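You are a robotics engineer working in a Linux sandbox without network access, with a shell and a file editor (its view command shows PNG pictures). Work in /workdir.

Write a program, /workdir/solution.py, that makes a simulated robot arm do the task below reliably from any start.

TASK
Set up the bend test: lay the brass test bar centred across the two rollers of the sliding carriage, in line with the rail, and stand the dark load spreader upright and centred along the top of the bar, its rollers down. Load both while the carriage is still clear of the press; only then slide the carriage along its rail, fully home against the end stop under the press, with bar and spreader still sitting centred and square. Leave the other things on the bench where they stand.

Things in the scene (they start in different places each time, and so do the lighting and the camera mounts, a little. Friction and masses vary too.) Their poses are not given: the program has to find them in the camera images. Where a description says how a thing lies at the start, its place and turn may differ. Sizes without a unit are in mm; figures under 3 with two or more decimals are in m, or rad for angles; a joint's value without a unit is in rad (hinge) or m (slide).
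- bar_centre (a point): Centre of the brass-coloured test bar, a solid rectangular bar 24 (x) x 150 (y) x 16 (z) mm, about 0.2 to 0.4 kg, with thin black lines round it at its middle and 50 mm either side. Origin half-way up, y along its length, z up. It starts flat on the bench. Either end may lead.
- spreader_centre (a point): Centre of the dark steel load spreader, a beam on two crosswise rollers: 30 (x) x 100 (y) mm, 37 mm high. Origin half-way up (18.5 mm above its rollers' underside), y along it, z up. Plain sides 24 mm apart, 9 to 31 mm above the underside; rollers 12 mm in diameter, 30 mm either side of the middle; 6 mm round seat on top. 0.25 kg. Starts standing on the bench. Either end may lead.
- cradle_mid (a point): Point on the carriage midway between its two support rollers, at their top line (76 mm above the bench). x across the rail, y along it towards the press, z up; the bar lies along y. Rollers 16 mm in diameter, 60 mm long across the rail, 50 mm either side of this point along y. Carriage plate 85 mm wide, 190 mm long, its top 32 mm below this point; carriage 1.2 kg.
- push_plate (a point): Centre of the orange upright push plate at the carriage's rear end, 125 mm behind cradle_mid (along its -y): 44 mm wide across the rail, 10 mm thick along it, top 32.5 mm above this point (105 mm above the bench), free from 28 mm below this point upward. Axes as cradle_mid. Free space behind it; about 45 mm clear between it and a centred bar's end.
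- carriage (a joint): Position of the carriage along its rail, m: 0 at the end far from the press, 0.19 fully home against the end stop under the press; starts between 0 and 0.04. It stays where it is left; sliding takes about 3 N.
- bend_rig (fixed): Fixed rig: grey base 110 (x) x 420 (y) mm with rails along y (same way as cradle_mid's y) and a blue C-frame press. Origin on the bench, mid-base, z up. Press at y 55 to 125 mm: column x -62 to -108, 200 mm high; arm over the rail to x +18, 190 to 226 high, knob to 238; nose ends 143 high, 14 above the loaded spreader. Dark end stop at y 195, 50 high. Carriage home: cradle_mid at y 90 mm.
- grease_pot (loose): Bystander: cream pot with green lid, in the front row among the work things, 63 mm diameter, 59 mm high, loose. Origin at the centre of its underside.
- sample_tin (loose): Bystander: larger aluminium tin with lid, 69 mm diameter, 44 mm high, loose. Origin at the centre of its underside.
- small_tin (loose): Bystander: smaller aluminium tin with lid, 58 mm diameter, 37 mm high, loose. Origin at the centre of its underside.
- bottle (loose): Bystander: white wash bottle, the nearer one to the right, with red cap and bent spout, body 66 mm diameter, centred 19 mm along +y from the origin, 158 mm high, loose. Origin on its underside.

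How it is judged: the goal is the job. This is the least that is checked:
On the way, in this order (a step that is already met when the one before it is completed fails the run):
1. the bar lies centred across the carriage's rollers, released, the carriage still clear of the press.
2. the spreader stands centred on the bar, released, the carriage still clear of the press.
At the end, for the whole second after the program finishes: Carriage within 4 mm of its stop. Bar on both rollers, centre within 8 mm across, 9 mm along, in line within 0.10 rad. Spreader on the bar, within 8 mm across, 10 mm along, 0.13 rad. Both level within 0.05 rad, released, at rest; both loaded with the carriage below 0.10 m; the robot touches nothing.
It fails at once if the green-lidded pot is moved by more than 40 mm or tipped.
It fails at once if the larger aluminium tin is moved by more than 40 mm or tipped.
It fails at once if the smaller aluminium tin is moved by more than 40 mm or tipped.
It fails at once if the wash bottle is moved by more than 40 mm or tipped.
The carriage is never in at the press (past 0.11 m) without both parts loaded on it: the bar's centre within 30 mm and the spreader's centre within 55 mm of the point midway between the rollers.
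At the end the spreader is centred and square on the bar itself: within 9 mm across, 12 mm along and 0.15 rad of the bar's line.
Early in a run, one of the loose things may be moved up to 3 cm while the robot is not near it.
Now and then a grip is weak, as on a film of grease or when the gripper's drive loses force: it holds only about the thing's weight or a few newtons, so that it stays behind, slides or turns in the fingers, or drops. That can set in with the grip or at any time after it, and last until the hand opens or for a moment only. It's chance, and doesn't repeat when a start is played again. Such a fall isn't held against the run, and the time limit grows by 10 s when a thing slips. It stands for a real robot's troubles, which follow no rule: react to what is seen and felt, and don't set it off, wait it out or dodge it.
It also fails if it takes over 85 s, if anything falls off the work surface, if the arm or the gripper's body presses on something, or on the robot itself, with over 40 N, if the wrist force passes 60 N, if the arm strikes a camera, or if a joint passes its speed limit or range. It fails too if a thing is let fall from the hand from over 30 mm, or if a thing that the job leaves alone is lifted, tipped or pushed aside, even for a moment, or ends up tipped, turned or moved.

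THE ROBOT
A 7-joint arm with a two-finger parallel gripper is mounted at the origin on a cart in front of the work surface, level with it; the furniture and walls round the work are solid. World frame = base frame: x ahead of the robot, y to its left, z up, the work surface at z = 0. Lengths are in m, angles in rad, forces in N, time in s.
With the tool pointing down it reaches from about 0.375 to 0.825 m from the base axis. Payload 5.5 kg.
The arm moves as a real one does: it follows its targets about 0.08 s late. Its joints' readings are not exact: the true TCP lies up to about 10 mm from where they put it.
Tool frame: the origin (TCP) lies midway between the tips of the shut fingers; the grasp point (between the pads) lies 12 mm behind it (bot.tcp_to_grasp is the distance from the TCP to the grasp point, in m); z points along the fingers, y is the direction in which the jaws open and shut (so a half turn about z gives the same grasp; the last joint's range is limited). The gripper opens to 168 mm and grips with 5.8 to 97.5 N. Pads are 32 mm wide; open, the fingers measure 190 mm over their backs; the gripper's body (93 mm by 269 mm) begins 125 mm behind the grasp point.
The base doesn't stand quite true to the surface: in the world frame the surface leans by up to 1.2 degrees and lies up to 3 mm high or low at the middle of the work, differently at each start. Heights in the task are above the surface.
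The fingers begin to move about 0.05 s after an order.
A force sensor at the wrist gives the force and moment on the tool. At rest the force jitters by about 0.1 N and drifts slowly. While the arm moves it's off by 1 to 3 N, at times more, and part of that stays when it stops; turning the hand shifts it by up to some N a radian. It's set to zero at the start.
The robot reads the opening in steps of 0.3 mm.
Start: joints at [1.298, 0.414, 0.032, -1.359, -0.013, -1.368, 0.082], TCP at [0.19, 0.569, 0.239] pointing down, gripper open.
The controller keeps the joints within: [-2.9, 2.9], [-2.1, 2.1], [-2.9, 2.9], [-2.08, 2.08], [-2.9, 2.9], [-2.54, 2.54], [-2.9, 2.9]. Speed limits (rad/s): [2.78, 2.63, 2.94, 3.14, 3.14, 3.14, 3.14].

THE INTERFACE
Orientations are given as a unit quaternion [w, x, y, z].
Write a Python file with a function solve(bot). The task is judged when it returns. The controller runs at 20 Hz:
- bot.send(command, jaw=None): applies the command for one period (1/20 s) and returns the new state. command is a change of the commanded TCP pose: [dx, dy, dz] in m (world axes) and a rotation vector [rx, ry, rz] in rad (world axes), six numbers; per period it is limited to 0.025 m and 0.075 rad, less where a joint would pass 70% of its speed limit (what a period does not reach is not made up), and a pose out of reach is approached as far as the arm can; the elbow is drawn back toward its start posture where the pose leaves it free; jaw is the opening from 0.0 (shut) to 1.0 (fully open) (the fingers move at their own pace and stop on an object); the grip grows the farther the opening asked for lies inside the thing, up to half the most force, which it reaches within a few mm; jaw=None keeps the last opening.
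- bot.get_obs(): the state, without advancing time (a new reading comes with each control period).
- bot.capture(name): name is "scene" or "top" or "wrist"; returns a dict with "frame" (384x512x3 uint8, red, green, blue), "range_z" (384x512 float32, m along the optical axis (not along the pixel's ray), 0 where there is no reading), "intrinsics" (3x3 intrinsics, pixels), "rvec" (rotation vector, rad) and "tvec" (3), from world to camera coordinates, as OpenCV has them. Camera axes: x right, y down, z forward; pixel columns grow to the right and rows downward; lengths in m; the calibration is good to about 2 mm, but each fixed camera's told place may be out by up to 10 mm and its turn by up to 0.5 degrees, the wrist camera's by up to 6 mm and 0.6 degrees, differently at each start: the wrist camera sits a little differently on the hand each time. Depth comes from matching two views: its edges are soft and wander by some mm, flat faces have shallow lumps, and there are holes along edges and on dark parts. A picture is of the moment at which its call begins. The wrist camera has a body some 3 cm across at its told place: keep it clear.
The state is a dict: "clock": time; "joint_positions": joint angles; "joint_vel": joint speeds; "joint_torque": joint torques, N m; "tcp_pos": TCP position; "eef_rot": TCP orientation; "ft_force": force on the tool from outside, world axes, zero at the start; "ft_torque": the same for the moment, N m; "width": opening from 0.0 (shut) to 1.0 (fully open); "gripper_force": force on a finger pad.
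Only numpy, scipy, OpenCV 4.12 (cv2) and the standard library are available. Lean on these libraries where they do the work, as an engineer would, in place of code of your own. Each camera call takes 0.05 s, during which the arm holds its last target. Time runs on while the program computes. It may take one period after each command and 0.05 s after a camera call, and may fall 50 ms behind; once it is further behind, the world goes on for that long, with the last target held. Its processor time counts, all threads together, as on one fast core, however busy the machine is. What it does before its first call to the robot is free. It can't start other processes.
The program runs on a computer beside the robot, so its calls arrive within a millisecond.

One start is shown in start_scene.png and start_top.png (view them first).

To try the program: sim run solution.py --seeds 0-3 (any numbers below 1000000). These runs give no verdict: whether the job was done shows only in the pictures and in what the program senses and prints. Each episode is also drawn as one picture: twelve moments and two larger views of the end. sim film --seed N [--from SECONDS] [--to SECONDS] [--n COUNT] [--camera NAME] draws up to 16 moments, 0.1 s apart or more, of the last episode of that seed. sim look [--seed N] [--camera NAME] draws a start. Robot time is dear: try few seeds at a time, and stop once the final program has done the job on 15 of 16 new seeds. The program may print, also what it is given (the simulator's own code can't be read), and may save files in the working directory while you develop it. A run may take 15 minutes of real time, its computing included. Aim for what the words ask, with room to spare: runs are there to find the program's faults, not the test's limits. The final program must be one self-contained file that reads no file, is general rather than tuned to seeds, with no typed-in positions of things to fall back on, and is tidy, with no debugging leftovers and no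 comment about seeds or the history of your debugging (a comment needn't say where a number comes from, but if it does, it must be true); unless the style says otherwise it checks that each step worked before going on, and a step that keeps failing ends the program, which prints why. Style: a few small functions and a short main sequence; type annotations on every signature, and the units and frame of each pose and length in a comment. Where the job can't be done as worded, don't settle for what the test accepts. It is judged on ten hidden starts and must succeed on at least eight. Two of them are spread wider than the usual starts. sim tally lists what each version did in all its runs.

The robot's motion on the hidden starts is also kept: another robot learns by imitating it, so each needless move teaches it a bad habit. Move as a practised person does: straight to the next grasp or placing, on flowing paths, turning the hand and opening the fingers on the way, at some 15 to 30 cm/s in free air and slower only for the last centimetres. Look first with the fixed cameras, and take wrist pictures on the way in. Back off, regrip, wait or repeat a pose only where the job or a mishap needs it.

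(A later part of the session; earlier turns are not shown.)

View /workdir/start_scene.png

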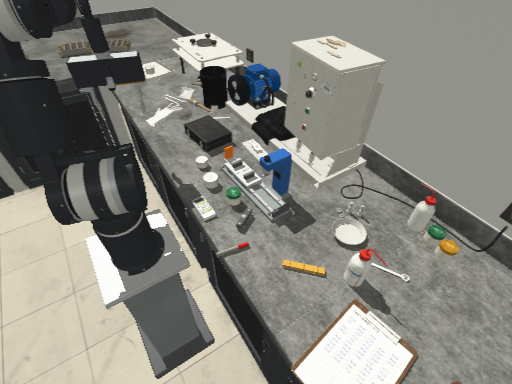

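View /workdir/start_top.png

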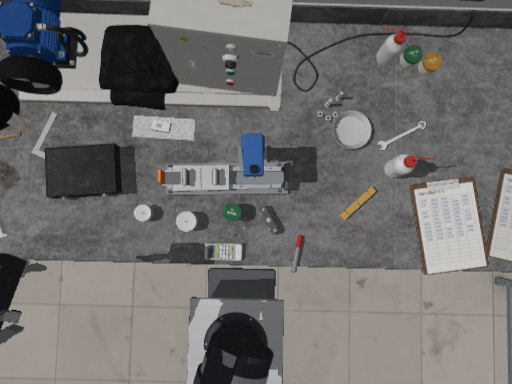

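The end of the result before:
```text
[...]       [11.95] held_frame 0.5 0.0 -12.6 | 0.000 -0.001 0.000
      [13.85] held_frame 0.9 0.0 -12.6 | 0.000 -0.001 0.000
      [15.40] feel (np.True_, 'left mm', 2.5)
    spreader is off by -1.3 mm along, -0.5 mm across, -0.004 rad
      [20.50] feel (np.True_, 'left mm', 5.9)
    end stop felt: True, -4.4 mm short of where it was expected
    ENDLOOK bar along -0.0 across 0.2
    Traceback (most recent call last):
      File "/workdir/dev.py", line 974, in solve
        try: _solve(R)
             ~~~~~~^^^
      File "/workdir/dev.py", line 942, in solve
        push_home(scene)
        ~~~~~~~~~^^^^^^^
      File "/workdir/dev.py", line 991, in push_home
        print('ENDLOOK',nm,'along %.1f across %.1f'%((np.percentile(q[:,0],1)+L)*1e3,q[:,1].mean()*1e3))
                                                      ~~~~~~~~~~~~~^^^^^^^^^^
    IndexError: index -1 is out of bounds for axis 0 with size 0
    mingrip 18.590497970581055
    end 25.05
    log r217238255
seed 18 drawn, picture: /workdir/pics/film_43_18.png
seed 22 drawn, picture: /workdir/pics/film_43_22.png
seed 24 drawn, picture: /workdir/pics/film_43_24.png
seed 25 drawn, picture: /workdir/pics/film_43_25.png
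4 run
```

```bash
cd /workdir; wc -l solution.py; sed -n '1,420p' solution.py
```

```bash
cd /workdir; sed -n '421,$p' solution.py
```

```text
944 solution.py
"""Set up the bend test: bar on the rollers, spreader on the bar, carriage home.

Lengths are in m, angles in rad, forces in N and times in s throughout. Frames:
  world   the robot's base frame, as its joint readings give it
  bench   the world frame levelled to the bench top, so that z is the height above it
  hand    origin at the TCP, x towards the wrist camera, y across the jaws, z up the fingers
  part    origin in the middle of a part's underside, x along it, z up
  cradle  origin at cradle_mid, x along the rail towards the press, z up
A Pose is [x, y, z, yaw, pitch, roll], a Frame the same as a 4x4 matrix, and a Path has
rows of a hand Pose (world) followed by the speed allowed there (m/s).
"""
from __future__ import annotations

from dataclasses import dataclass
from itertools import product
from typing import Any, Callable

import cv2
import numpy as np
from scipy.ndimage import gaussian_filter1d
from scipy.optimize import least_squares
from scipy.spatial import ConvexHull
from scipy.spatial.transform import Rotation
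from scipy.special import expit

cv2.setNumThreads(1)
Array = Pose = Frame = Path = np.ndarray

PERIOD = 0.05                  # s
FAST, TOUCH = 0.28, 0.006      # m/s in free air, and when feeling for contact
ACCEL = 0.6                    # m/s^2
STROKE = 0.168                 # m, jaws fully open
PART_WIDTH = 0.024             # m between the gripped sides of either part
OPENINGS = (0.050, 0.042, 0.035)  # m, jaws on the way to a part, widest first
WRIST = np.array([[0, 0, 0.45]])  # m, hand frame: the centre of the arm's wrist
BUMP = 20.0                    # N against the motion that ends any move
WEAK = 30.0                    # N on a pad; a sound grip gives about 49
TRIES = 5
BRASS, BLUE = (14, 38), (95, 125)  # OpenCV hues
CELL = 0.003                   # m, side of a cell of the height map
MAP_LOW, MAP_CELLS = np.array([0.1, -0.8]), (300, 540)  # its corner (m, bench) and size
WALL = 0.27                    # m; anything higher is gone round, not over
CRADLE_HEIGHT = 0.076          # m above the bench
BOTTLE_HEIGHT = 0.158          # m
PLATE_BACK = 0.130             # m from cradle_mid back to the push plate's rear face
FINGER_HALF = 0.016            # m, half a finger's width along hand x


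class Mishap(Exception):
    """A step went wrong in a way that is worth another try."""


class Failure(Exception):
    """The job cannot be finished."""


@dataclass(frozen=True)
class Layer:
    """The outline of a face of a thing as seen from above, in the thing's own frame (m)."""
    z: float  # height of the face
    boxes: tuple[tuple[float, float, float], ...]  # centre x, half length, half width


@dataclass(frozen=True)
class Part:
    """A part to be loaded; lengths in m, in the part frame."""
    name: str
    length: float
    top: float   # height of the flat top face
    tips: float  # height at which the fingertips hold it
    solids: tuple[tuple[float, ...], ...]  # boxes: centre x, y, z, half sizes x, y, z

    @property
    def outline(self) -> tuple[Layer, ...]:
        return (Layer(self.top, ((0, self.length / 2, PART_WIDTH / 2),)),)


BAR = Part("bar", 0.150, 0.016, 0.0035, ((0, 0, 0.008, 0.075, 0.012, 0.008),))
SPREADER = Part("spreader", 0.100, 0.031, 0.013, (
    (0, 0, 0.020, 0.050, 0.012, 0.011), (0, 0, 0.033, 0.006, 0.006, 0.003),  # beam, seat
    (-0.030, 0, 0.006, 0.005, 0.014, 0.005), (0.030, 0, 0.006, 0.005, 0.014, 0.005)))  # rollers
CARRIAGE = (Layer(-0.032, ((0, 0.095, 0.0425), (-0.110, 0.020, 0.026))),  # plate
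            Layer(-0.006, ((-0.050, 0.008, 0.029), (0.050, 0.008, 0.029))),  # rollers
            Layer(0.029, ((-0.125, 0.005, 0.022),)))  # push plate


# ---------------------------------------------------------------- geometry

def frame(pose: Pose) -> Frame:
    """The Frame of a Pose, or the Frames of an array of Poses."""
    pose = np.asarray(pose, float)
    out = np.zeros(pose.shape[:-1] + (4, 4))
    out[..., :3, :3] = Rotation.from_euler("ZYX", pose[..., 3:6]).as_matrix()
    out[..., :3, 3], out[..., 3, 3] = pose[..., :3], 1
    return out


def at(x: float = 0, y: float = 0, z: float = 0, yaw: float = 0, pitch: float = 0) -> Frame:
    """The Frame shifted by x, y, z (m) and turned by yaw, pitch (rad)."""
    return frame([x, y, z, yaw, pitch, 0])


def wrap(angle: Any, period: float = 2 * np.pi) -> Any:
    """The angle (rad) brought within half a period of zero."""
    return (angle + period / 2) % period - period / 2


def pose_of(f: Frame) -> Pose:
    """The Pose of Frame(s), with yaw within half a turn of the bearing, as the last joint is."""
    pose = np.concatenate([f[..., :3, 3], Rotation.from_matrix(f[..., :3, :3]).as_euler("ZYX")], -1)
    bearing = np.arctan2(pose[..., 1], pose[..., 0])
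    pose[..., 3] = bearing + wrap(pose[..., 3] - bearing)
    return pose


def apply(f: Frame, points: Array) -> Array:
    """Points (n x 3, m) given in the Frame(s) f, expressed in f's parent frame."""
    return points @ np.swapaxes(f[..., :3, :3], -1, -2) + f[..., None, :3, 3]


def grid(*axes: Any) -> Array:
    """Every combination of the given coordinates, one to a row."""
    return np.stack(np.meshgrid(*axes, indexing="ij"), -1).reshape(-1, len(axes)).astype(float)


def outline_distance(layer: Layer, xy: Array) -> Array:
    """Signed distance (m, negative inside) of points in the thing's frame from its outline."""
    return np.min([np.maximum(abs(xy[..., 0] - x) - length, abs(xy[..., 1]) - width)
                   for x, length, width in layer.boxes], axis=0)


def solid_distance(part: Part, points: Array) -> Array:
    """Signed distance (m, negative inside) of points (n x 3, part frame) from the part's surface."""
    solids = np.array(part.solids)[:, None]
    return (abs(points - solids[..., :3]) - solids[..., 3:]).max(-1).min(0)


def finger_hull(opening: float) -> Array:
    """Points (m, hand frame) on the fingers at the given opening (m)."""
    across = np.linspace(-FINGER_HALF, FINGER_HALF, 7)
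    side = np.vstack([grid(across, [0, 0.011], [0, 0.015, 0.03]), grid(across, [0.014], [0.05]),
                      grid(across[::2], [0.019], [0.07, 0.09, 0.11])]) + [0, opening / 2, 0]
    return np.vstack([side, side * [1, -1, 1]])


BODY_HULL = np.vstack([  # m, hand frame: jaw slides, body, wrist camera
    grid([-0.03, 0, 0.03], np.linspace(-0.135, 0.135, 23), [0.136]),
    grid([-0.063, 0.032], np.linspace(-0.135, 0.135, 23), [0.155, 0.21]),
    grid([0.06, 0.09], [-0.005, 0.04], [0.215])])


# ---------------------------------------------------------------- motion

class Arm:
    """Streams paths to the robot, carrying its speed over from one path to the next."""

    def __init__(self, bot: Any) -> None:
        self.bot, self.state, self.speed = bot, bot.get_obs(), 0.0
        self.pose = pose_of(self.hand())  # commanded hand pose, world

    def hand(self) -> Frame:
        """The measured hand frame (world)."""
        out = at(*self.state["tcp_pos"])
        tool = Rotation.from_quat(self.state["eef_rot"], scalar_first=True)
        out[:3, :3] = tool.as_matrix() * [1, -1, -1]
        return out

    def opening(self) -> float:
        """The measured gap between the pads (m)."""
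        return self.state["width"] * STROKE

    def step(self, pose: Pose, opening: float | None = None) -> None:
        """Command a hand pose (world) and a jaw opening (m) for one period."""
        turn = Rotation.from_euler("ZYX", pose[3:6]) * Rotation.from_euler("ZYX", self.pose[3:]).inv()
        command = np.r_[pose[:3] - self.pose[:3], turn.as_rotvec()]
        self.state = self.bot.send(command, None if opening is None else opening / STROKE)
        self.pose = pose[:6].copy()

    def follow(self, path: Path, leave: float = 0, opening: float | None = None,
               until: Callable[[], bool] = lambda: False) -> Path:
        """Go along a path until `leave` m of it remain or `until` holds; return what remains."""
        s, done = run_of(path), 0.0
        limit = np.sqrt(np.minimum.accumulate((path[:, 6] ** 2 + 2 * ACCEL * s)[::-1])[::-1]
                        - 2 * ACCEL * s)
        while done < s[-1] - leave:
            ahead = done + self.speed * PERIOD / 2
            self.speed = min(self.speed + ACCEL * PERIOD, np.interp(ahead, s, limit))
            done = min(done + self.speed * PERIOD, s[-1])
            before = self.pose[:3]
            self.step(sample(path, s, done), opening)
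            if until():
                break
            move = self.pose[:3] - before
            if -self.state["ft_force"] @ move > BUMP * np.linalg.norm(move):
                self.halt()
                raise Mishap("the hand met something")
        return np.vstack([sample(path, s, done), path[s > done]])

    def halt(self, opening: float | None = None) -> None:
        """Stop where the hand is now, and start the jaws towards an opening (m) if one is given."""
        self.speed = 0.0
        self.step(pose_of(self.hand()), opening)

    def set_jaws(self, opening: float) -> None:
        """Stand while the fingers go to an opening (m) or close on a part."""
        self.speed = 0.0
        for count in range(30):
            before = self.opening()
            self.step(self.pose, opening)
            if count >= 1 and abs(self.opening() - before) < 0.0015:
                break
        if np.linalg.norm(self.hand()[:3, 3] - self.pose[:3]) > 0.005:  # a command was cut short
            self.pose = pose_of(self.hand())


def run_of(path: Path) -> Array:
    """Distance (m) along a path at each row, with turns counted so as to keep the joints slow."""
    steps = np.diff(path[:, :6], axis=0)
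    twist = steps[:, 3] - np.diff(np.arctan2(path[:, 1], path[:, 0]))
    steps[:, 3] = np.maximum(0.25 * abs(steps[:, 3]), 0.2 * abs(twist))  # m per rad
    steps[:, 4:] *= 0.55
    return np.r_[0, np.cumsum(np.linalg.norm(steps, axis=1))]


def sample(path: Path, run: Array, s: Any) -> Array:
    """The path's row(s) at distance(s) s (m) along it."""
    return np.stack([np.interp(s, run, column) for column in path.T], -1)


def rounded(corners: Array, radius: float, end_speed: float = 0.025) -> Path:
    """A path through hand poses (world), its corners rounded by about `radius` (m)."""
    run = run_of(corners)
    s, spacing = np.linspace(0, run[-1], 200, retstep=True)
    pad = min(int(4 * radius / spacing) + 1, 199)
    rows = np.pad(sample(corners, run, s), ((pad, pad), (0, 0)), "reflect", reflect_type="odd")
    rows = gaussian_filter1d(rows, pad / 4, axis=0)[pad:-pad]
    run = run_of(rows)
    return np.c_[rows, np.minimum(FAST, end_speed + 3.5 * (run[-1] - run))]


def bend(path: Path, goal: Pose) -> Path:
    """The path bent, mostly over its first half, so that it ends at a new goal (world)."""
    run = run_of(path)
    share = np.clip(run / (0.6 * run[-1]), 0, 1)
    return path + np.outer(share ** 2 * (3 - 2 * share), np.r_[goal - path[-1, :6], 0])


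# ---------------------------------------------------------------- seeing

@dataclass
class View:
    """One picture, in the bench frame that was fitted to it."""
    hsv: Array
    points: Array   # rows x columns x 3 (m, bench); NaN where unread or on the robot
    bench: Frame    # that bench frame, in the world
    project: Array  # 3 x 4, from it to pixels
    in_hand: Array  # rows x columns x 3 (m, hand frame), the robot included


def camera_points(shot: dict) -> tuple[Array, Frame]:
    """A picture's points (m, camera frame; NaN if unread) and the camera's told frame (world)."""
    k, depth = shot["intrinsics"].astype(np.float32), cv2.medianBlur(shot["range_z"], 3)
    depth[depth == 0] = np.nan
    rows, columns = np.indices(depth.shape, np.float32, sparse=True)
    points = cv2.merge([(columns - k[0, 2]) / k[0, 0] * depth, (rows - k[1, 2]) / k[1, 1] * depth, depth])
    to_camera = at(*np.ravel(shot["tvec"]))
    to_camera[:3, :3] = cv2.Rodrigues(np.asarray(shot["rvec"], float))[0]
    return points, np.linalg.inv(to_camera)


def within(points: Array, x: float, y: float, low: float, high: float = 9.0) -> Array:
    """Mask of a picture's points within x and y (m) of the z axis, between two heights (m)."""
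    return cv2.inRange(points, (-x, -y, low), (x, y, high)) > 0


def mount_error(arm: Arm) -> Frame:
    """The correction (hand frame) that puts the wrist camera's view of the open pads where they are."""
    points, camera = camera_points(arm.bot.capture("wrist"))
    x, y, z = apply(np.linalg.inv(arm.hand()) @ camera, points.reshape(-1, 3)).T
    seen = []
    for side in (1, -1):
        out = side * y - arm.opening() / 2
        pad = (abs(out) < 0.009) & (abs(z - 0.022) < 0.014)
        face = np.median(out[pad & (abs(x) < 0.008)])
        ledge = (abs(out - face - 0.0015) < 0.0006) & (abs(z - 0.045) < 0.009) & (abs(x) < 0.008)
        flank = (abs(out - face - 0.005) < 0.003) & (abs(z - 0.025) < 0.012) & (abs(x - 0.016) < 0.009)
        seen.append([np.median(x[flank]) - FINGER_HALF, side * face, np.median(z[ledge]) - 0.045])
    if not np.isfinite(seen).all():
        raise Failure("the wrist camera does not show the fingers")
    left, right = np.array(seen)
    yaw, roll = (left - right)[[0, 2]] * [1, -1] / arm.opening()
    return frame([*-(left + right) / 2, yaw, 0, roll])


def fit_bench(points: Array, guess: Frame) -> Frame:
    """The bench frame (world) from world points, starting from a guess at it."""
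    height = apply(np.linalg.inv(guess), points)[:, 2]
    near = abs(height) < 0.035
    if near.sum() < 100:
        return guess
    points, error = points[near], height[near] - np.median(height[near])
    terms = np.c_[points[:, :2], np.ones(len(points))]
    for band in (0.012, 0.006, 0.004, 0.003, 0.0025):
        keep = abs(error) < band
        plane = np.linalg.lstsq(terms[keep], points[keep, 2], rcond=None)[0]
        error = points[:, 2] - terms @ plane
    return frame([0, 0, plane[2], 0, -np.arctan(plane[0]), np.arctan(plane[1])])


def take_view(arm: Arm, name: str, mount: Frame, bench: Frame, loaded: bool = False) -> View:
    """Take a picture, level it, and blank out the robot and any part that it holds."""
    arm.state = arm.bot.get_obs()
    hand, shot = arm.hand(), arm.bot.capture(name)
    points, camera = camera_points(shot)
    if name == "wrist":
        camera = hand @ mount @ np.linalg.inv(hand) @ camera
    sparse = apply(camera, points[::7, ::7].reshape(-1, 3))
    bench = fit_bench(sparse[np.hypot(sparse[:, 0], sparse[:, 1]) < 0.95], bench)
    in_hand = cv2.transform(points, (np.linalg.inv(hand) @ camera)[:3])
    points = cv2.transform(points, (np.linalg.inv(bench) @ camera)[:3])
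    robot = (within(in_hand, 0.035, arm.opening() / 2 + 0.035, -0.008) | within(in_hand, 0.1, 0.16, 0.12)
             | within(points, hand[0, 3] + 0.3, 1, 0.32) | loaded & within(in_hand, 0.11, 0.02, -0.03))
    points[cv2.dilate(robot.view(np.uint8), np.ones((9, 9))) > 0] = np.nan
    project = shot["intrinsics"] @ (np.linalg.inv(camera) @ bench)[:3]
    return View(cv2.cvtColor(shot["frame"], cv2.COLOR_RGB2HSV), points, bench, project, in_hand)


def on_bench(points: Array) -> Array:
    """Those of a picture's points (m, bench) that lie on or over the mapped bench top, n x 3."""
    high = MAP_LOW + CELL * np.array(MAP_CELLS)
    mask = cv2.inRange(points, (*MAP_LOW, -0.05), (*high, 9.0))
    return points.reshape(-1, 3).compress(mask.ravel(), axis=0)


def coloured(view: View, low: int, high: int) -> Array:
    """Mask of the strongly coloured pixels within a range of OpenCV hues."""
    return cv2.inRange(view.hsv, (low, 65, 35), (high, 255, 255)) > 0


def blobs(view: View, mask: Array) -> list[Array]:
    """The points (n x 3, m, bench) of each sizeable patch of a mask within the arm's reach."""
    mask = mask & (abs(np.hypot(view.points[..., 0], view.points[..., 1]) - 0.57) < 0.32)
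    mask = cv2.morphologyEx(mask.view(np.uint8), cv2.MORPH_OPEN, np.ones((3, 3))) > 0
    _, labels, stats, _ = cv2.connectedComponentsWithStats(mask.view(np.uint8))
    points, labels = view.points[mask], labels[mask]
    return [points[labels == i] for i in range(1, len(stats)) if stats[i, cv2.CC_STAT_AREA] >= 30]


def extent(points: Array) -> tuple[Frame, float, float]:
    """A patch's frame on the bench (x along it), its length and its width (m)."""
    variances, axes = np.linalg.eigh(np.cov(points[:, :2].T))
    width, length = np.sqrt(12 * variances)
    return at(*points[:, :2].mean(0), 0, np.arctan2(axes[1, 1], axes[0, 1])), length, width


def spout_points(view: View) -> Array:
    """Points (m, bench) for the bottle's red cap and spout, which is too thin to give depth."""
    red = coloured(view, 0, 7) | coloured(view, 170, 180)
    _, labels = cv2.connectedComponents(cv2.dilate(red.view(np.uint8), np.ones((3, 3))))
    rows, columns = np.nonzero(np.isin(labels, labels[red & (view.points[..., 2] > 0.12)]))
    plane = view.project @ at(z=BOTTLE_HEIGHT)[:, [0, 1, 3]]
    xyw = np.linalg.solve(plane, np.array([columns, rows, np.ones(len(rows))])).T
    return np.c_[xyw[:, :2] / xyw[:, 2:], np.full(len(xyw), BOTTLE_HEIGHT)]


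def cut(view: View, layer: Layer, guess: Frame, xs: Array, ys: Array) -> tuple[Array, Array]:
    """On a grid (m) in the guessed frame: how filled the layer is, and where it can be seen."""
    height = view.points[..., 2] - (guess[2, 3] + layer.z)
    step = xs[1] - xs[0]
    plane = np.array([[step, 0, xs[0]], [0, step, ys[0]], [0, 0, layer.z], [0, 0, 1]])
    masks = np.dstack([height > -0.007, height < 0.011]).astype(np.uint8) * 255
    flat = cv2.warpPerspective(masks, view.project @ guess @ plane, (len(xs), len(ys)),
                               flags=cv2.INTER_LINEAR | cv2.WARP_INVERSE_MAP)
    return flat[..., 0].astype(np.float32) / 255, flat[..., 1] == 255


def locate(view: View, layers: tuple[Layer, ...], guess: Frame, wrong: float = 0.12) -> Frame | None:
    """Fit an outline within 5 cm of a guess (bench).

    None if too little of it shows, or if more than the share `wrong` of its rim disagrees.
    """
    step, ring, slack = 0.002, 0.009, 25  # m, m, steps
    xs, ys = (np.arange(-n - slack, n + slack + 1) * step for n in (72, 28))
    xy = np.dstack(np.meshgrid(xs, ys))
    cuts, score = [cut(view, layer, guess, xs, ys) for layer in layers], 0
    for layer, (filled, seen) in zip(layers, cuts):
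        d = outline_distance(layer, xy[slack:-slack, slack:-slack])
        template = (-np.sign(d) * (abs(d) < ring)).astype(np.float32)
        score = score + cv2.matchTemplate((2 * filled - 1) * seen, template, cv2.TM_CCORR)
    fit = np.r_[(np.array(cv2.minMaxLoc(score)[3]) - slack) * step, 0]

    def local(p: Array, points: Array) -> Array:
        c, s = np.cos(p[2]), np.sin(p[2])
        return (points - p[:2]) @ np.array([[c, -s], [s, c]])

    def misfit(p: Array, soft: float) -> Array:
        return np.concatenate([expit(-outline_distance(layer, local(p, points)) / soft) - filled
                               for layer, points, filled in rims])

    for soft in (0.002, 0.0008):
        masks = [seen & (abs(outline_distance(layer, local(fit, xy))) < ring)
                 for layer, (_, seen) in zip(layers, cuts)]
        rims = [(layer, xy[mask], filled[mask]) for layer, (filled, _), mask in zip(layers, cuts, masks)]
        if sum(mask.sum() for mask in masks) < 200:
            return None
        result = least_squares(misfit, fit, args=(soft,), x_scale=[1, 1, 15], ftol=1e-4, max_nfev=10)
        fit = result.x
    ends, sides = (result.jac[:, :2] ** 2).sum(0) * 6 * soft * step ** 2  # m of edge seen
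    if ends < 0.015 or sides < 0.07 or np.mean(abs(result.fun) > 0.6) > wrong:
        return None
    return guess @ at(fit[0], fit[1], 0, fit[2])


def fit_solid(points: Array, part: Part) -> tuple[float, Frame]:
    """The misfit (m) and the frame of the part, lying any way up, that best explain a patch."""
    points = points[::len(points) // 400 + 1]
    dx, dy, dz, *centre = cv2.fitLine(points, cv2.DIST_L2, 0, 1e-4, 1e-3).ravel()
    axis = at(*centre, np.arctan2(dy, dx), -np.arcsin(dz))
    middle = at(z=-part.solids[0][2])
    fits = []
```

```text
    for roll in np.arange(2 if part is BAR else 4) * np.pi / 2:
        result = least_squares(
            lambda p: solid_distance(part, apply(np.linalg.inv(axis @ frame(p) @ middle), points)),
            [0, 0, -0.01, 0, 0, roll], x_scale=[1, 1, 1, 20, 20, 80], loss="soft_l1", f_scale=0.001,
            ftol=1e-3, max_nfev=15)
        fits.append((np.mean(abs(result.fun)), axis @ frame(result.x) @ middle))
    return min(fits, key=lambda fit: fit[0])


def search_part(view: View, part: Part) -> Frame | None:
    """The part's frame (bench), looked for all over the bench top."""
    brass = coloured(view, *BRASS)
    mask = (abs(view.points[..., 2] - part.top) < 0.01) & (brass if part is BAR else ~brass)
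    options = [(np.inf, None)]
    for patch in blobs(view, mask):
        found, length, width = extent(patch)
        size_error, slope = abs(length - part.length) + abs(width - PART_WIDTH), np.std(patch[:, 2])
        if size_error < 0.04 and slope < 0.005:  # flat on top, unlike a slice through a taller thing
            options.append((size_error + 10 * slope, found))
    return min(options, key=lambda option: option[0])[1]


def search_rig(view: View) -> tuple[Frame, float]:
    """The cradle frame (bench) and how far (m) the carriage is from home."""
    height = view.points[..., 2]
    presses = blobs(view, coloured(view, *BLUE) & (abs(height - 0.226) < 0.012))
    for guess, length, width in map(extent, blobs(view, (height > 0.037) & (height < 0.09))):
        if abs(length - 0.21) > 0.05 or abs(width - 0.08) > 0.025:
            continue
        for press, turn in product(presses, (0, np.pi)):
            turned = guess @ at(z=CRADLE_HEIGHT, yaw=turn)
            if np.linalg.norm(apply(np.linalg.inv(turned), press).mean(0)[:2] - [0.18, 0.045]) > 0.09:
                continue
            if (cradle := locate(view, CARRIAGE, turned, wrong=0.3)) is not None:
                return cradle, np.percentile(apply(np.linalg.inv(cradle), press)[:, 0], [5, 95]).mean()
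    raise Failure("the rig is not to be seen")


def held_frame(view: View, part: Part) -> Frame:
    """The frame of the part in the hand (hand frame), from its top face and its near end."""
    xz = view.in_hand[within(view.in_hand, 0.13, 0.008, -0.06, 0.08)][:, ::2]
    face = xz[(abs(xz[:, 0]) < 0.04) & (xz[:, 1] > -0.02)]
    for _ in range(3):
        if len(face) < 200:
            raise Mishap(f"the {part.name} is not between the fingers")
        dx, dz, x0, z0 = cv2.fitLine(face[::4].astype(np.float32), cv2.DIST_L1, 0, 1e-4, 1e-3).ravel()
        line = at(x0, 0, z0, 0, wrap(-np.arctan2(dz, dx), np.pi))
        along, up = ((xz - [x0, z0]) @ line[:3:2, :3:2]).T
        face = xz[abs(up) < 0.0025]
    along = np.sort(along[abs(up) < 0.0025])
    along = np.r_[along[along > np.median(along)], np.inf]
    end = along[np.argmax(np.diff(along) > (0.006 if part is BAR else 0.022))]  # past the seat
    return line @ at(end - part.length / 2, 0, -part.top)


# ---------------------------------------------------------------- the bench as last seen

def cells_of(points: Array) -> Array:
    """Flat indices into the height map for points (m, bench)."""
    return np.ravel_multi_index([((points[..., i] - MAP_LOW[i]) / CELL).astype(int) for i in (0, 1)],
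                                MAP_CELLS, mode="clip")


def height_map(points: Array) -> Array:
    """The greatest height (m) of points (n x 3, bench) in each cell; -1 where there are none."""
    heights = np.full(MAP_CELLS, -1, np.float32)
    np.maximum.at(heights.ravel(), cells_of(points), points[:, 2].astype(np.float32))
    heights = np.where(heights > -1, heights, cv2.dilate(heights, np.ones((2, 2))))
    return np.where((heights > -1) & (heights < 0.007), 0, heights)


class Scene:
    """Where things stand, kept in the top camera's bench frame.

    `bench` places that frame in the world. Wrist pictures renew it, so it is true near the hand.
    """

    def __init__(self, arm: Arm) -> None:
        self.arm, self.mount = arm, mount_error(arm)
        self.shift = np.zeros(3)  # m, from the top camera's bench frame to the wrist camera's
        self.heights = self.bare = np.zeros(MAP_CELLS, np.float32)  # m above the bench
        self.top_bench = at()
        view = self.survey()
        self.bench = self.top_bench = view.bench
        self.cradle, self.travel = search_rig(view)
        self.parts = {part: search_part(view, part) for part in (BAR, SPREADER)}
        for part, found in self.parts.items():
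            if found is None:
                raise Failure(f"the {part.name} is not to be seen")
            self.erase(part)
        self.bare = self.heights  # the map without the two parts
        self.record(on_bench(view.points), keep=0)

    def record(self, points: Array, keep: float = np.inf) -> None:
        """Overwrite the map with points (n x 3, m, bench), but leave things over `keep` m high."""
        new = height_map(points)
        renew = (new >= 0) & ((self.heights < keep) | (new > self.heights))
        self.heights = np.where(renew, new, self.heights)

    def survey(self) -> View:
        """Take a top picture and renew the map from it."""
        view = take_view(self.arm, "top", self.mount, self.top_bench)
        self.record(np.vstack([on_bench(view.points), spout_points(view)]))
        return view

    def glance(self, part: Part) -> None:
        """Renew the map, and the part's place if it shows, from the top camera."""
        found = locate(self.survey(), part.outline, self.parts[part], wrong=0.2)
        if found is not None:
            self.parts[part] = found

    def look(self, loaded: bool = False) -> View:
        """Take a wrist picture."""
        return take_view(self.arm, "wrist", self.mount, self.bench, loaded)

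    def adopt(self, view: View) -> None:
        """Place the bench frame by a wrist view, and renew the low things on the map from it."""
        self.bench = view.bench @ at(*self.shift)
        self.record(on_bench(view.points[::2, ::2]) - self.shift, keep=0.07)

    def register(self, view: View) -> None:
        """Line the map up on whatever a wrist view shows standing around the parts."""
        slack = 6  # cells
        seen = height_map(on_bench(view.points[::2, ::2]) - self.shift)
        j, i, columns, rows = cv2.boundingRect((seen >= 0).view(np.uint8))
        seen = seen[i:i + rows, j:j + columns]
        known = np.pad(self.bare, slack)[i:i + rows + 2 * slack, j:j + columns + 2 * slack]
        misfit = cv2.matchTemplate(known.clip(0, 0.045), seen.clip(0, 0.045), cv2.TM_SQDIFF,
                                   mask=(seen >= 0).astype(np.float32))
        moves = grid(*[np.arange(-slack, slack + 1)] * 2)
        self.shift[:2] -= CELL * moves[np.argmin(misfit.ravel() + 0.001 * (moves ** 2).sum(1))]

    def find_cradle(self, view: View) -> None:
        """Line the map up on the carriage as a wrist view shows it."""
        found = locate(view, CARRIAGE, at(*self.shift) @ self.cradle)
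        if found is None:
            raise Mishap("the carriage is not where it was")
        self.shift = found[:3, 3] - self.cradle[:3, 3]
        self.cradle = at(*-self.shift) @ found
        self.adopt(view)

    def find_level(self, view: View, part: Part, near: Frame) -> bool:
        """Look in a wrist view for a part lying level close to a frame (bench)."""
        found = locate(view, part.outline, at(*self.shift) @ near)
        if found is not None:
            self.parts[part] = at(*-self.shift) @ found
        return found is not None

    def find_fallen(self, view: View, part: Part, shift: Array) -> bool:
        """Look all over a view, offset from the map by `shift` (m), for a part in any attitude."""
        points = np.nan_to_num(view.points - shift)
        brass = cv2.dilate(coloured(view, *BRASS).view(np.uint8), np.ones((3, 3))) > 0
        proud = points[..., 2] - cv2.dilate(self.bare, np.ones((5, 5))).take(cells_of(points))
        mask = brass & (points[..., 2] > 0.008) if part is BAR else ~brass & (proud > 0.01)
        patches = [(patch, *extent(patch)[1:]) for patch in blobs(view, mask & (points[..., 2] < 0.17))]
        fits = [fit_solid(patch, part) for patch, length, width in patches
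                if 0.6 < length / part.length < 1.2 and 0.012 < width < 0.045]
        misfit, found = min(fits, key=lambda fit: fit[0], default=(np.inf, None))
        if misfit > 0.003:
            return False
        roll = pose_of(found)[5]
        kept = wrap(roll, np.pi) if part is BAR else roll  # the bar has no wrong side up
        kept -= np.clip(kept, -0.3, 0.3)  # the pads square up that much roll as they close
        middle = at(z=part.solids[0][2])
        found = found @ middle @ frame([0, 0, 0, 0, 0, kept - roll]) @ np.linalg.inv(middle)
        self.parts[part] = at(*-shift) @ found
        return True

    def erase(self, part: Part) -> None:
        """Take a part off the height map."""
        box = grid([-1, 1], [-1, 1], [0, 1]) * [part.length / 2 + 0.008, 0.02, part.top + 0.008]
        corners = apply(self.parts[part], box)
        cells = np.array(np.unravel_index(cells_of(corners), MAP_CELLS), np.int32)[::-1].T
        mask = cv2.fillConvexPoly(np.zeros(MAP_CELLS, np.uint8), cv2.convexHull(cells.copy()), 1)
        covered = (mask > 0) & (self.heights < corners[:, 2].max() + 0.004)
        self.heights = np.where(covered, self.bare, self.heights)

    def grown(self, walls: bool = True) -> list[Array]:
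        """The height map with everything on it widened by 0, 1, 2 ... 10 cells.

        Walls are made endlessly high, or else left out.
        """
        wall = (self.heights > WALL).view(np.uint8)
        maps = [self.heights + 9 * wall if walls else self.heights * (cv2.dilate(wall, np.ones((7, 7))) == 0)]
        for i in range(10):
            shape = cv2.MORPH_CROSS if i % 2 else cv2.MORPH_RECT
            maps.append(cv2.dilate(maps[-1], cv2.getStructuringElement(shape, (3, 3))))
        return maps

    def headroom(self, hands: Frame, hull: Array, maps: list[Array]) -> Array:
        """Least height (m) of a hull (hand frame) above each map, for each hand frame (world)."""
        points = apply(np.linalg.inv(self.bench) @ hands, hull)
        cells = cells_of(points)
        return np.array([(points[..., 2] - heights.take(cells)).min(-1) for heights in maps])


# ---------------------------------------------------------------- planning

def route(scene: Scene, goal: Pose, hull: Array, lift: float, drop: float) -> Path:
    """The shortest clear arc to a hand pose (world): `lift` m up, across, and `drop` m down."""
    start, maps = scene.arm.pose, scene.grown(walls=False)[-1:] + scene.grown()[0:7:2]
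    span, u = np.linalg.norm(goal[:2] - start[:2]), np.linspace(0, 1, 36)
    drop = min(drop, max(start[2] - goal[2], 0.05) + span)
    bearing = np.interp(u, [0, 1], [np.arctan2(p[1], p[0]) for p in (start, goal)])
    radius = np.interp(u, [0, 1], [np.hypot(*p[:2]) for p in (start, goal)])

    def arc(bow: float, turning: tuple[float, float]) -> tuple[float, float, Array]:
        r = radius - bow * span * 4 * u * (1 - u)
        poses = start + np.outer(np.interp(u, turning, [0, 1]), goal - start)
        poses[:, 0], poses[:, 1] = r * np.cos(bearing), r * np.sin(bearing)
        hands = frame(poses)
        room, *walls = scene.headroom(hands, hull, maps)
        z = poses[:, 2] + 0.03 - room
        z[[0, -1]] = np.maximum(z[[0, -1]], [start[2] + lift, goal[2] + drop])
        ridge = np.sort(ConvexHull(np.c_[np.r_[u, 0, 1], np.r_[z, -1, -1]]).vertices)[:-2]
        poses[:, 2] = np.interp(u, u[ridge], z[ridge])
        corners = np.vstack([start, poses, goal])
        close = np.array(walls) < -1  # within 0, 2, 4 and 6 cells of a wall
        risk = ([3600 * (not close[0, 0]), 10, 2, 0.3] @ close.mean(1)
                + 30 * max(overreach(hands).max() + 0.02, 0))
        return run_of(corners)[-1] + risk, risk, corners

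    arcs = []
    for turning in ((0, 0.9), (0, 0.55), (0.4, 0.9)):  # the stretch over which the hand turns
        arcs += [arc(bow, turning) for bow in (0, 0.06, 0.13, 0.22, -0.08, -0.16)]
        _, risk, corners = min(arcs, key=lambda option: option[0])
        if risk < 0.1:
            break
    if risk >= 100:
        raise Failure("the hand does not fit past the furniture")
    return rounded(corners, 0.028)


def tipped(scene: Scene, seat: Frame, ahead: float = 0) -> Frame:
    """A seat (bench), rolled a little if the hand's body would come close to a wall there.

    The same room is kept for `ahead` m farther along the seat's x axis.
    """
    wall = (scene.heights > WALL).view(np.uint8)
    distance = CELL * cv2.distanceTransform(1 - wall, cv2.DIST_L2, 5)
    sides = apply(seat, grid(np.linspace(-0.06, 0.06 + ahead, 40), [-0.1, 0.1], [0]))
    lack = np.maximum(0.055 - distance.take(cells_of(sides)).reshape(-1, 2).min(0), 0)  # m, each side
    roll = np.clip((lack[1] - lack[0]) / 0.15, -0.22, 0.22)
    pivot = PART_WIDTH / 2  # a part let go on its edge settles flat about its middle
    return seat @ frame([0, 0, pivot * (1 + abs(roll)), 0, 0, roll]) @ at(z=-pivot)


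def way_out(scene: Scene, part: Part) -> Array:
    """The slide (m, world) that frees a part from whatever stands hard against it; else zero."""
    rim = np.vstack([grid(np.linspace(-0.5, 0.5, 15) * part.length, [-0.022, 0.022], [0]),
                     grid(np.array([-1, 1]) * (part.length / 2 + 0.01), np.linspace(-0.015, 0.015, 7), [0])])
    outward = np.sign(rim) * np.where(abs(rim[:, 1:2]) > 0.02, [0, 1, 0], [1, 0, 0])
    points = apply(scene.parts[part], rim)
    close = scene.heights.take(cells_of(points)) > points[:, 2] + 0.02
    away = -np.sign(outward[close].sum(0))
    return (scene.bench @ scene.parts[part])[:3, :3] @ away * 0.01


def overreach(hands: Frame) -> Array:
    """How far (m) the arm's wrist is outside the ring it can reach, for each hand frame (world)."""
    return abs(np.linalg.norm(apply(hands, WRIST)[:, 0, :2], axis=1) - 0.6) - 0.22


def awkwardness(scene: Scene, hands: Frame, maps: list[Array]) -> Array:
    """A cost for each hand frame (world) from the body's lack of room and the arm's limits."""
    wrists = apply(hands, WRIST)[:, 0]
    twist = abs(wrap(pose_of(hands)[:, 3] - np.arctan2(wrists[:, 1], wrists[:, 0])))
    room = scene.headroom(hands, BODY_HULL, [maps[i] for i in (0, 1, 3, 5, 7)])
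    return (60 * (twist > 2.6) + np.clip(2000 * overreach(hands), 0, 100)
            + np.array([1000, 40, 20, 4, 0.6]) @ (room < np.c_[[0, 0.004, 0.008, 0.012, 0.015]]))


def plan_grasp(scene: Scene, part: Part, seat: Frame, before: Frame | None) -> tuple[Frame, float, bool]:
    """The hand's frame on the part (part frame), the opening (m) to come in with, and if it is clear.

    Central and upright if there is room for that, both where the part lies and on its seat
    (bench); otherwise shifted along the part or leaning. Once under way, the hand frame (world)
    aimed at `before` is favoured.
    """
    scene.erase(part)
    maps = scene.grown()
    along, turn, lean = grid(np.array([0, 1, -1, 2, -2, 3, -3]) * part.length / 14, [0, np.pi],
                             [0, 0.15, -0.15, 0.3, -0.3, 0.45, -0.45]).T
    tips = part.tips + FINGER_HALF * abs(np.sin(lean))
    grasps = frame(np.c_[along, 0 * along, tips, turn, lean, 0 * along])
    hands = scene.bench @ scene.parts[part] @ grasps
    yaws, tilt = pose_of(hands)[:, 3], np.arccos(np.clip((scene.parts[part] @ grasps)[:, 2, 2], -1, 1))
    seated = [scene.bench @ seat @ at(yaw=half) @ grasps for half in (0, np.pi)]
    cost = awkwardness(scene, hands, maps) + 60 * abs(along) + 2 * abs(lean) + 3 * tilt
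    cost += np.min([awkwardness(scene, s, maps).clip(0, 300) + 0.5 * abs(pose_of(s)[:, 3] - yaws)
                    for s in seated], axis=0)
    if before is None:
        cost += 0.5 * abs(yaws - scene.arm.pose[3])
    else:
        cost += 12 * Rotation.from_matrix(before[:3, :3].T @ hands[:, :3, :3]).magnitude()
    cost = [cost + narrowness + np.array([1000, 10, 3, 0.6])
            @ (scene.headroom(hands, finger_hull(opening), maps[:4]) < 0.001)
            for opening, narrowness in zip(OPENINGS, (0, 0.5, 2))]
    width, best = np.unravel_index(np.argmin(cost), np.shape(cost))
    return grasps[best], OPENINGS[width], np.min(cost) < 1000


def plan_seating(scene: Scene, seat: Frame, held: Frame, yaw: float) -> Pose:
    """The hand pose (world), near `yaw`, that puts a held part (hand frame) on its seat (bench)."""
    hands = np.array([scene.bench @ seat @ at(yaw=half) @ np.linalg.inv(held) for half in (0, np.pi)])
    poses = pose_of(hands)
    return poses[np.argmin(awkwardness(scene, hands, scene.grown()) + 0.5 * abs(poses[:, 3] - yaw))]


def retarget(scene: Scene, path: Path, goal: Pose, hull: Array) -> Path:
    """What is left of a path, led to a new goal (world)."""
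    if run_of(np.array([path[-1, :6], goal]))[-1] < 0.06:
        bent = bend(path, goal)
        run = run_of(bent)
        ahead = frame(sample(bent, run, np.linspace(0, run[-1] - 0.025, 25)))
        if scene.headroom(ahead, hull, scene.grown()[1:2]).min() > 0:
            return bent
    return route(scene, goal, hull, 0, min(run_of(path)[-1], 0.12))


# ---------------------------------------------------------------- the job

def seat_of(scene: Scene, part: Part) -> Frame:
    """Where the part belongs (bench)."""
    return scene.cradle if part is BAR else scene.parts[BAR] @ at(z=BAR.top)


def sight(scene: Scene, part: Part, fallen: bool) -> None:
    """Renew the part's place, and the map around it, from a wrist picture."""
    view = scene.look()
    if not scene.shift.any():  # nothing has lined the two cameras up yet
        scene.register(view)
    if not (not fallen and scene.find_level(view, part, scene.parts[part])
            or scene.find_fallen(view, part, scene.shift)):
        raise Mishap(f"the {part.name} is not where it should be")
    scene.adopt(view)
    if scene.parts[part][2, 2] < 0.75:
        raise Failure(f"the {part.name} has toppled over")


def pick(scene: Scene, part: Part, fallen: bool) -> Frame:
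    """Go to the part, looking on the way in, and grip it. Returns its frame in the hand."""
    arm = scene.arm

    def aim(path: Path | None) -> tuple[Path, Frame, float, bool]:
        before = None if path is None else frame(path[-1, :6])
        grasp, opening, clear = plan_grasp(scene, part, tipped(scene, seat_of(scene, part)), before)
        goal = pose_of(scene.bench @ scene.parts[part] @ grasp)
        hull = np.vstack([finger_hull(opening), BODY_HULL])
        if path is None:
            return route(scene, goal, hull, 0.15 * arm.speed, 0.12), grasp, opening, clear
        return retarget(scene, path, goal, hull), grasp, opening, clear

    path, _, opening, _ = aim(None)
    if run_of(path)[-1] > 0.75 and not fallen:
        path = arm.follow(path, 0.5, opening)
        scene.glance(part)
        path, _, opening, _ = aim(path)
    path = arm.follow(path, 0.125, opening)
    sight(scene, part, fallen)
    path, grasp, opening, clear = aim(path)
    if not clear:
        raise Mishap(f"there is no room to grasp the {part.name}")
    arm.follow(path, 0, opening)
    arm.set_jaws(PART_WIDTH - 0.0005)  # lightly first, so that the part squares up unforced
    arm.step(arm.pose + [0, 0, 0.001, 0, 0, 0], 0)  # easing up keeps it from being pressed down
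    arm.set_jaws(0)
    check_grip(arm, part)
    if (slide := way_out(scene, part)).any():
        arm.follow(rounded(np.array([arm.pose, arm.pose + np.r_[slide + [0, 0, 0.002], 0, 0, 0]]), 0.001))
    return np.linalg.inv(grasp)


def holding(arm: Arm) -> bool:
    """Whether the jaws are a part's width apart."""
    return abs(arm.opening() - PART_WIDTH) < 0.004


def check_grip(arm: Arm, part: Part) -> None:
    """Raise a Mishap if the part has left the fingers."""
    if not holding(arm):
        raise Mishap(f"the {part.name} is not in the grip")


def check_hold(view: View, part: Part, before: Frame, slide: float, turn: float) -> Frame:
    """The part's frame in the hand; a Mishap if it has sunk by `slide` (m) or turned by `turn`."""
    held = held_frame(view, part)
    moved = np.linalg.inv(before) @ held
    if moved[2, 3] < -slide or moved[2, 2] < np.cos(turn):
        raise Mishap(f"the {part.name} is slipping in the fingers")
    return held


def feel(arm: Arm, path: Path, direction: Array, force: float) -> bool:
    """Follow a path until a force (N) builds up along a direction (world); True if it did."""
    readings = [arm.state["ft_force"] @ direction]

    def touched() -> bool:
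        return readings[-1] - np.median(readings) > force

    arm.follow(path, until=lambda: readings.append(arm.state["ft_force"] @ direction) or touched())
    return touched()


def set_down(arm: Arm, path: Path, doubt: float) -> None:
    """Follow a path down until the part's weight is taken, slowly for the last `doubt` m; let go."""
    run = run_of(path)
    path[:, 6] = np.clip(4.5 * (run[-1] - run - doubt + 0.003), TOUCH, FAST)
    path = arm.follow(path, doubt + 0.008, until=lambda: not holding(arm))
    if holding(arm):
        feel(arm, path, np.array([0, 0, 1]), 2)
    arm.halt(OPENINGS[0])
    arm.set_jaws(OPENINGS[0])


def place(scene: Scene, part: Part, held: Frame) -> None:
    """Carry the part to its seat, correct by a wrist picture, and set it down."""
    arm = scene.arm
    underside = apply(held, grid(np.linspace(-0.5, 0.5, 7) * part.length, [-0.012, 0.012], [0]))
    hull = np.vstack([finger_hull(PART_WIDTH), BODY_HULL, underside])
    goal = plan_seating(scene, tipped(scene, seat_of(scene, part)), held, arm.pose[3])
    path = route(scene, goal, hull, 0.06, 0.085)
    path = arm.follow(path, run_of(path)[-1] - 0.035, until=lambda: arm.state["gripper_force"] < WEAK)
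    if arm.state["gripper_force"] < WEAK:
        raise Mishap(f"the grip on the {part.name} is weak")
    held = check_hold(scene.look(loaded=True), part, held, 0.005, 0.1)
    path = arm.follow(path, 0.08, until=lambda: not holding(arm))
    check_grip(arm, part)
    view = scene.look(loaded=True)
    held = check_hold(view, part, held, 0.02, 0.3)
    scene.find_cradle(view)
    goal = plan_seating(scene, tipped(scene, seat_of(scene, part)), held, goal[3])
    set_down(arm, retarget(scene, path, goal - [0, 0, 0.003, 0, 0, 0], hull), 0.008)


def rise(arm: Arm, height: float, opening: float | None = None) -> None:
    """Go straight up by `height` (m), ready to flow into the next move."""
    path = rounded(np.array([arm.pose, arm.pose + [0, 0, height + 0.02, 0, 0, 0]]), 0.01, 0.1)
    arm.follow(path, 0.02, opening)


def is_seated(scene: Scene, part: Part) -> bool:
    """On the way up from the part, see whether it sits centred and square."""
    rise(scene.arm, 0.045)
    view = scene.look()
    scene.find_cradle(view)
    seat = seat_of(scene, part)
    if not scene.find_level(view, part, seat):
        raise Mishap(f"the {part.name} is not on its seat")
    along, across, _, yaw = pose_of(np.linalg.inv(seat) @ scene.parts[part])[:4]
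    yaw = wrap(yaw, np.pi)
    print(f"{part.name} is off by {along * 1e3:.1f} mm along, {across * 1e3:.1f} mm across, {yaw:.3f} rad")
    return max(abs(along), abs(across)) < 0.0045 and abs(yaw) < 0.05


def recover(scene: Scene, part: Part, grip: Pose) -> None:
    """Put a part that is still held back where it was gripped (world), rise, and find it again."""
    arm = scene.arm
    arm.speed = 0.0
    above = np.linalg.norm(arm.pose[:2] - grip[:2]) < 0.01
    hull = np.vstack([finger_hull(OPENINGS[0]), BODY_HULL])
    if holding(arm) and np.linalg.norm(arm.pose[:3] - grip[:3]) > 0.006:
        set_down(arm, rounded(np.array([arm.pose, grip]), 0.01) if above
                 else route(scene, grip, hull - [0, 0, 0.04], 0.02, 0.06), 0.012)
    arm.set_jaws(OPENINGS[1])
    for height, opening in ((0.09, OPENINGS[0]), (0.3, 0.1)):  # m, of the TCP and of the jaws
        rise(arm, max(height - arm.pose[2], 0.03), opening)
        if scene.find_fallen(scene.look(), part, scene.shift):
            return
    if scene.find_fallen(scene.survey(), part, np.zeros(3)):
        return
    raise Failure(f"the {part.name} is lost")


def load(scene: Scene, part: Part) -> None:
    """Put a part on its seat, trying again after a mishap."""
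    fallen = False
    for _ in range(TRIES):
        grip = None
        try:
            held = pick(scene, part, fallen)
            grip, fallen = scene.arm.pose, False
            place(scene, part, held)
            if is_seated(scene, part):
                return
        except Mishap as mishap:
            print(mishap)
            recover(scene, part, scene.arm.pose if grip is None else grip)
            fallen = True
    raise Failure(f"the {part.name} could not be loaded in {TRIES} tries")


def push_home(scene: Scene) -> None:
    """Push the carriage to its end stop with the edge of the shut fingers, and withdraw."""
    arm = scene.arm
    gap, beyond = 0.014, 0.012  # m short of the plate at first, and past home at most
    contact = tipped(scene, scene.cradle @ at(-PLATE_BACK - FINGER_HALF, 0, 0.008), scene.travel)
    start = plan_seating(scene, contact @ at(-gap), at(), arm.pose[3])
    rail = np.r_[(scene.bench @ contact)[:3, 0], 0, 0, 0]
    path = route(scene, start, np.vstack([finger_hull(0), BODY_HULL]), 0.015, 0.06)
    arm.follow(path, opening=0)
    s = np.linspace(0, gap + scene.travel + beyond, 200)
    home = gap + scene.travel
    speed = np.interp(s, [gap + 0.006, gap + 0.03, home - 0.04, home - 0.006], [0.05, 0.15, 0.15, 0.015])
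    path = arm.follow(np.c_[start + np.outer(s, rail), speed], beyond + 0.012)
    met = feel(arm, path, -rail[:3], 6)
    arm.halt()
    short = home - (arm.hand()[:3, 3] - start[:3]) @ rail[:3]
    print(f"end stop felt: {met}, {short * 1e3:.1f} mm short of where it was expected")
    back = arm.pose - 0.025 * rail
    arm.follow(rounded(np.array([arm.pose, back, back + [0, 0, 0.06, 0, 0, 0]]), 0.01))
    if not met or abs(short) > 0.009:
        raise Failure("the carriage did not come up against its end stop")


def solve(bot: Any) -> None:
    """Load the bar, load the spreader, slide the carriage home."""
    try:
        scene = Scene(Arm(bot))
        load(scene, BAR)
        load(scene, SPREADER)
        push_home(scene)
    except (Failure, Mishap) as why:
        print(f"stopped: {why}")
```

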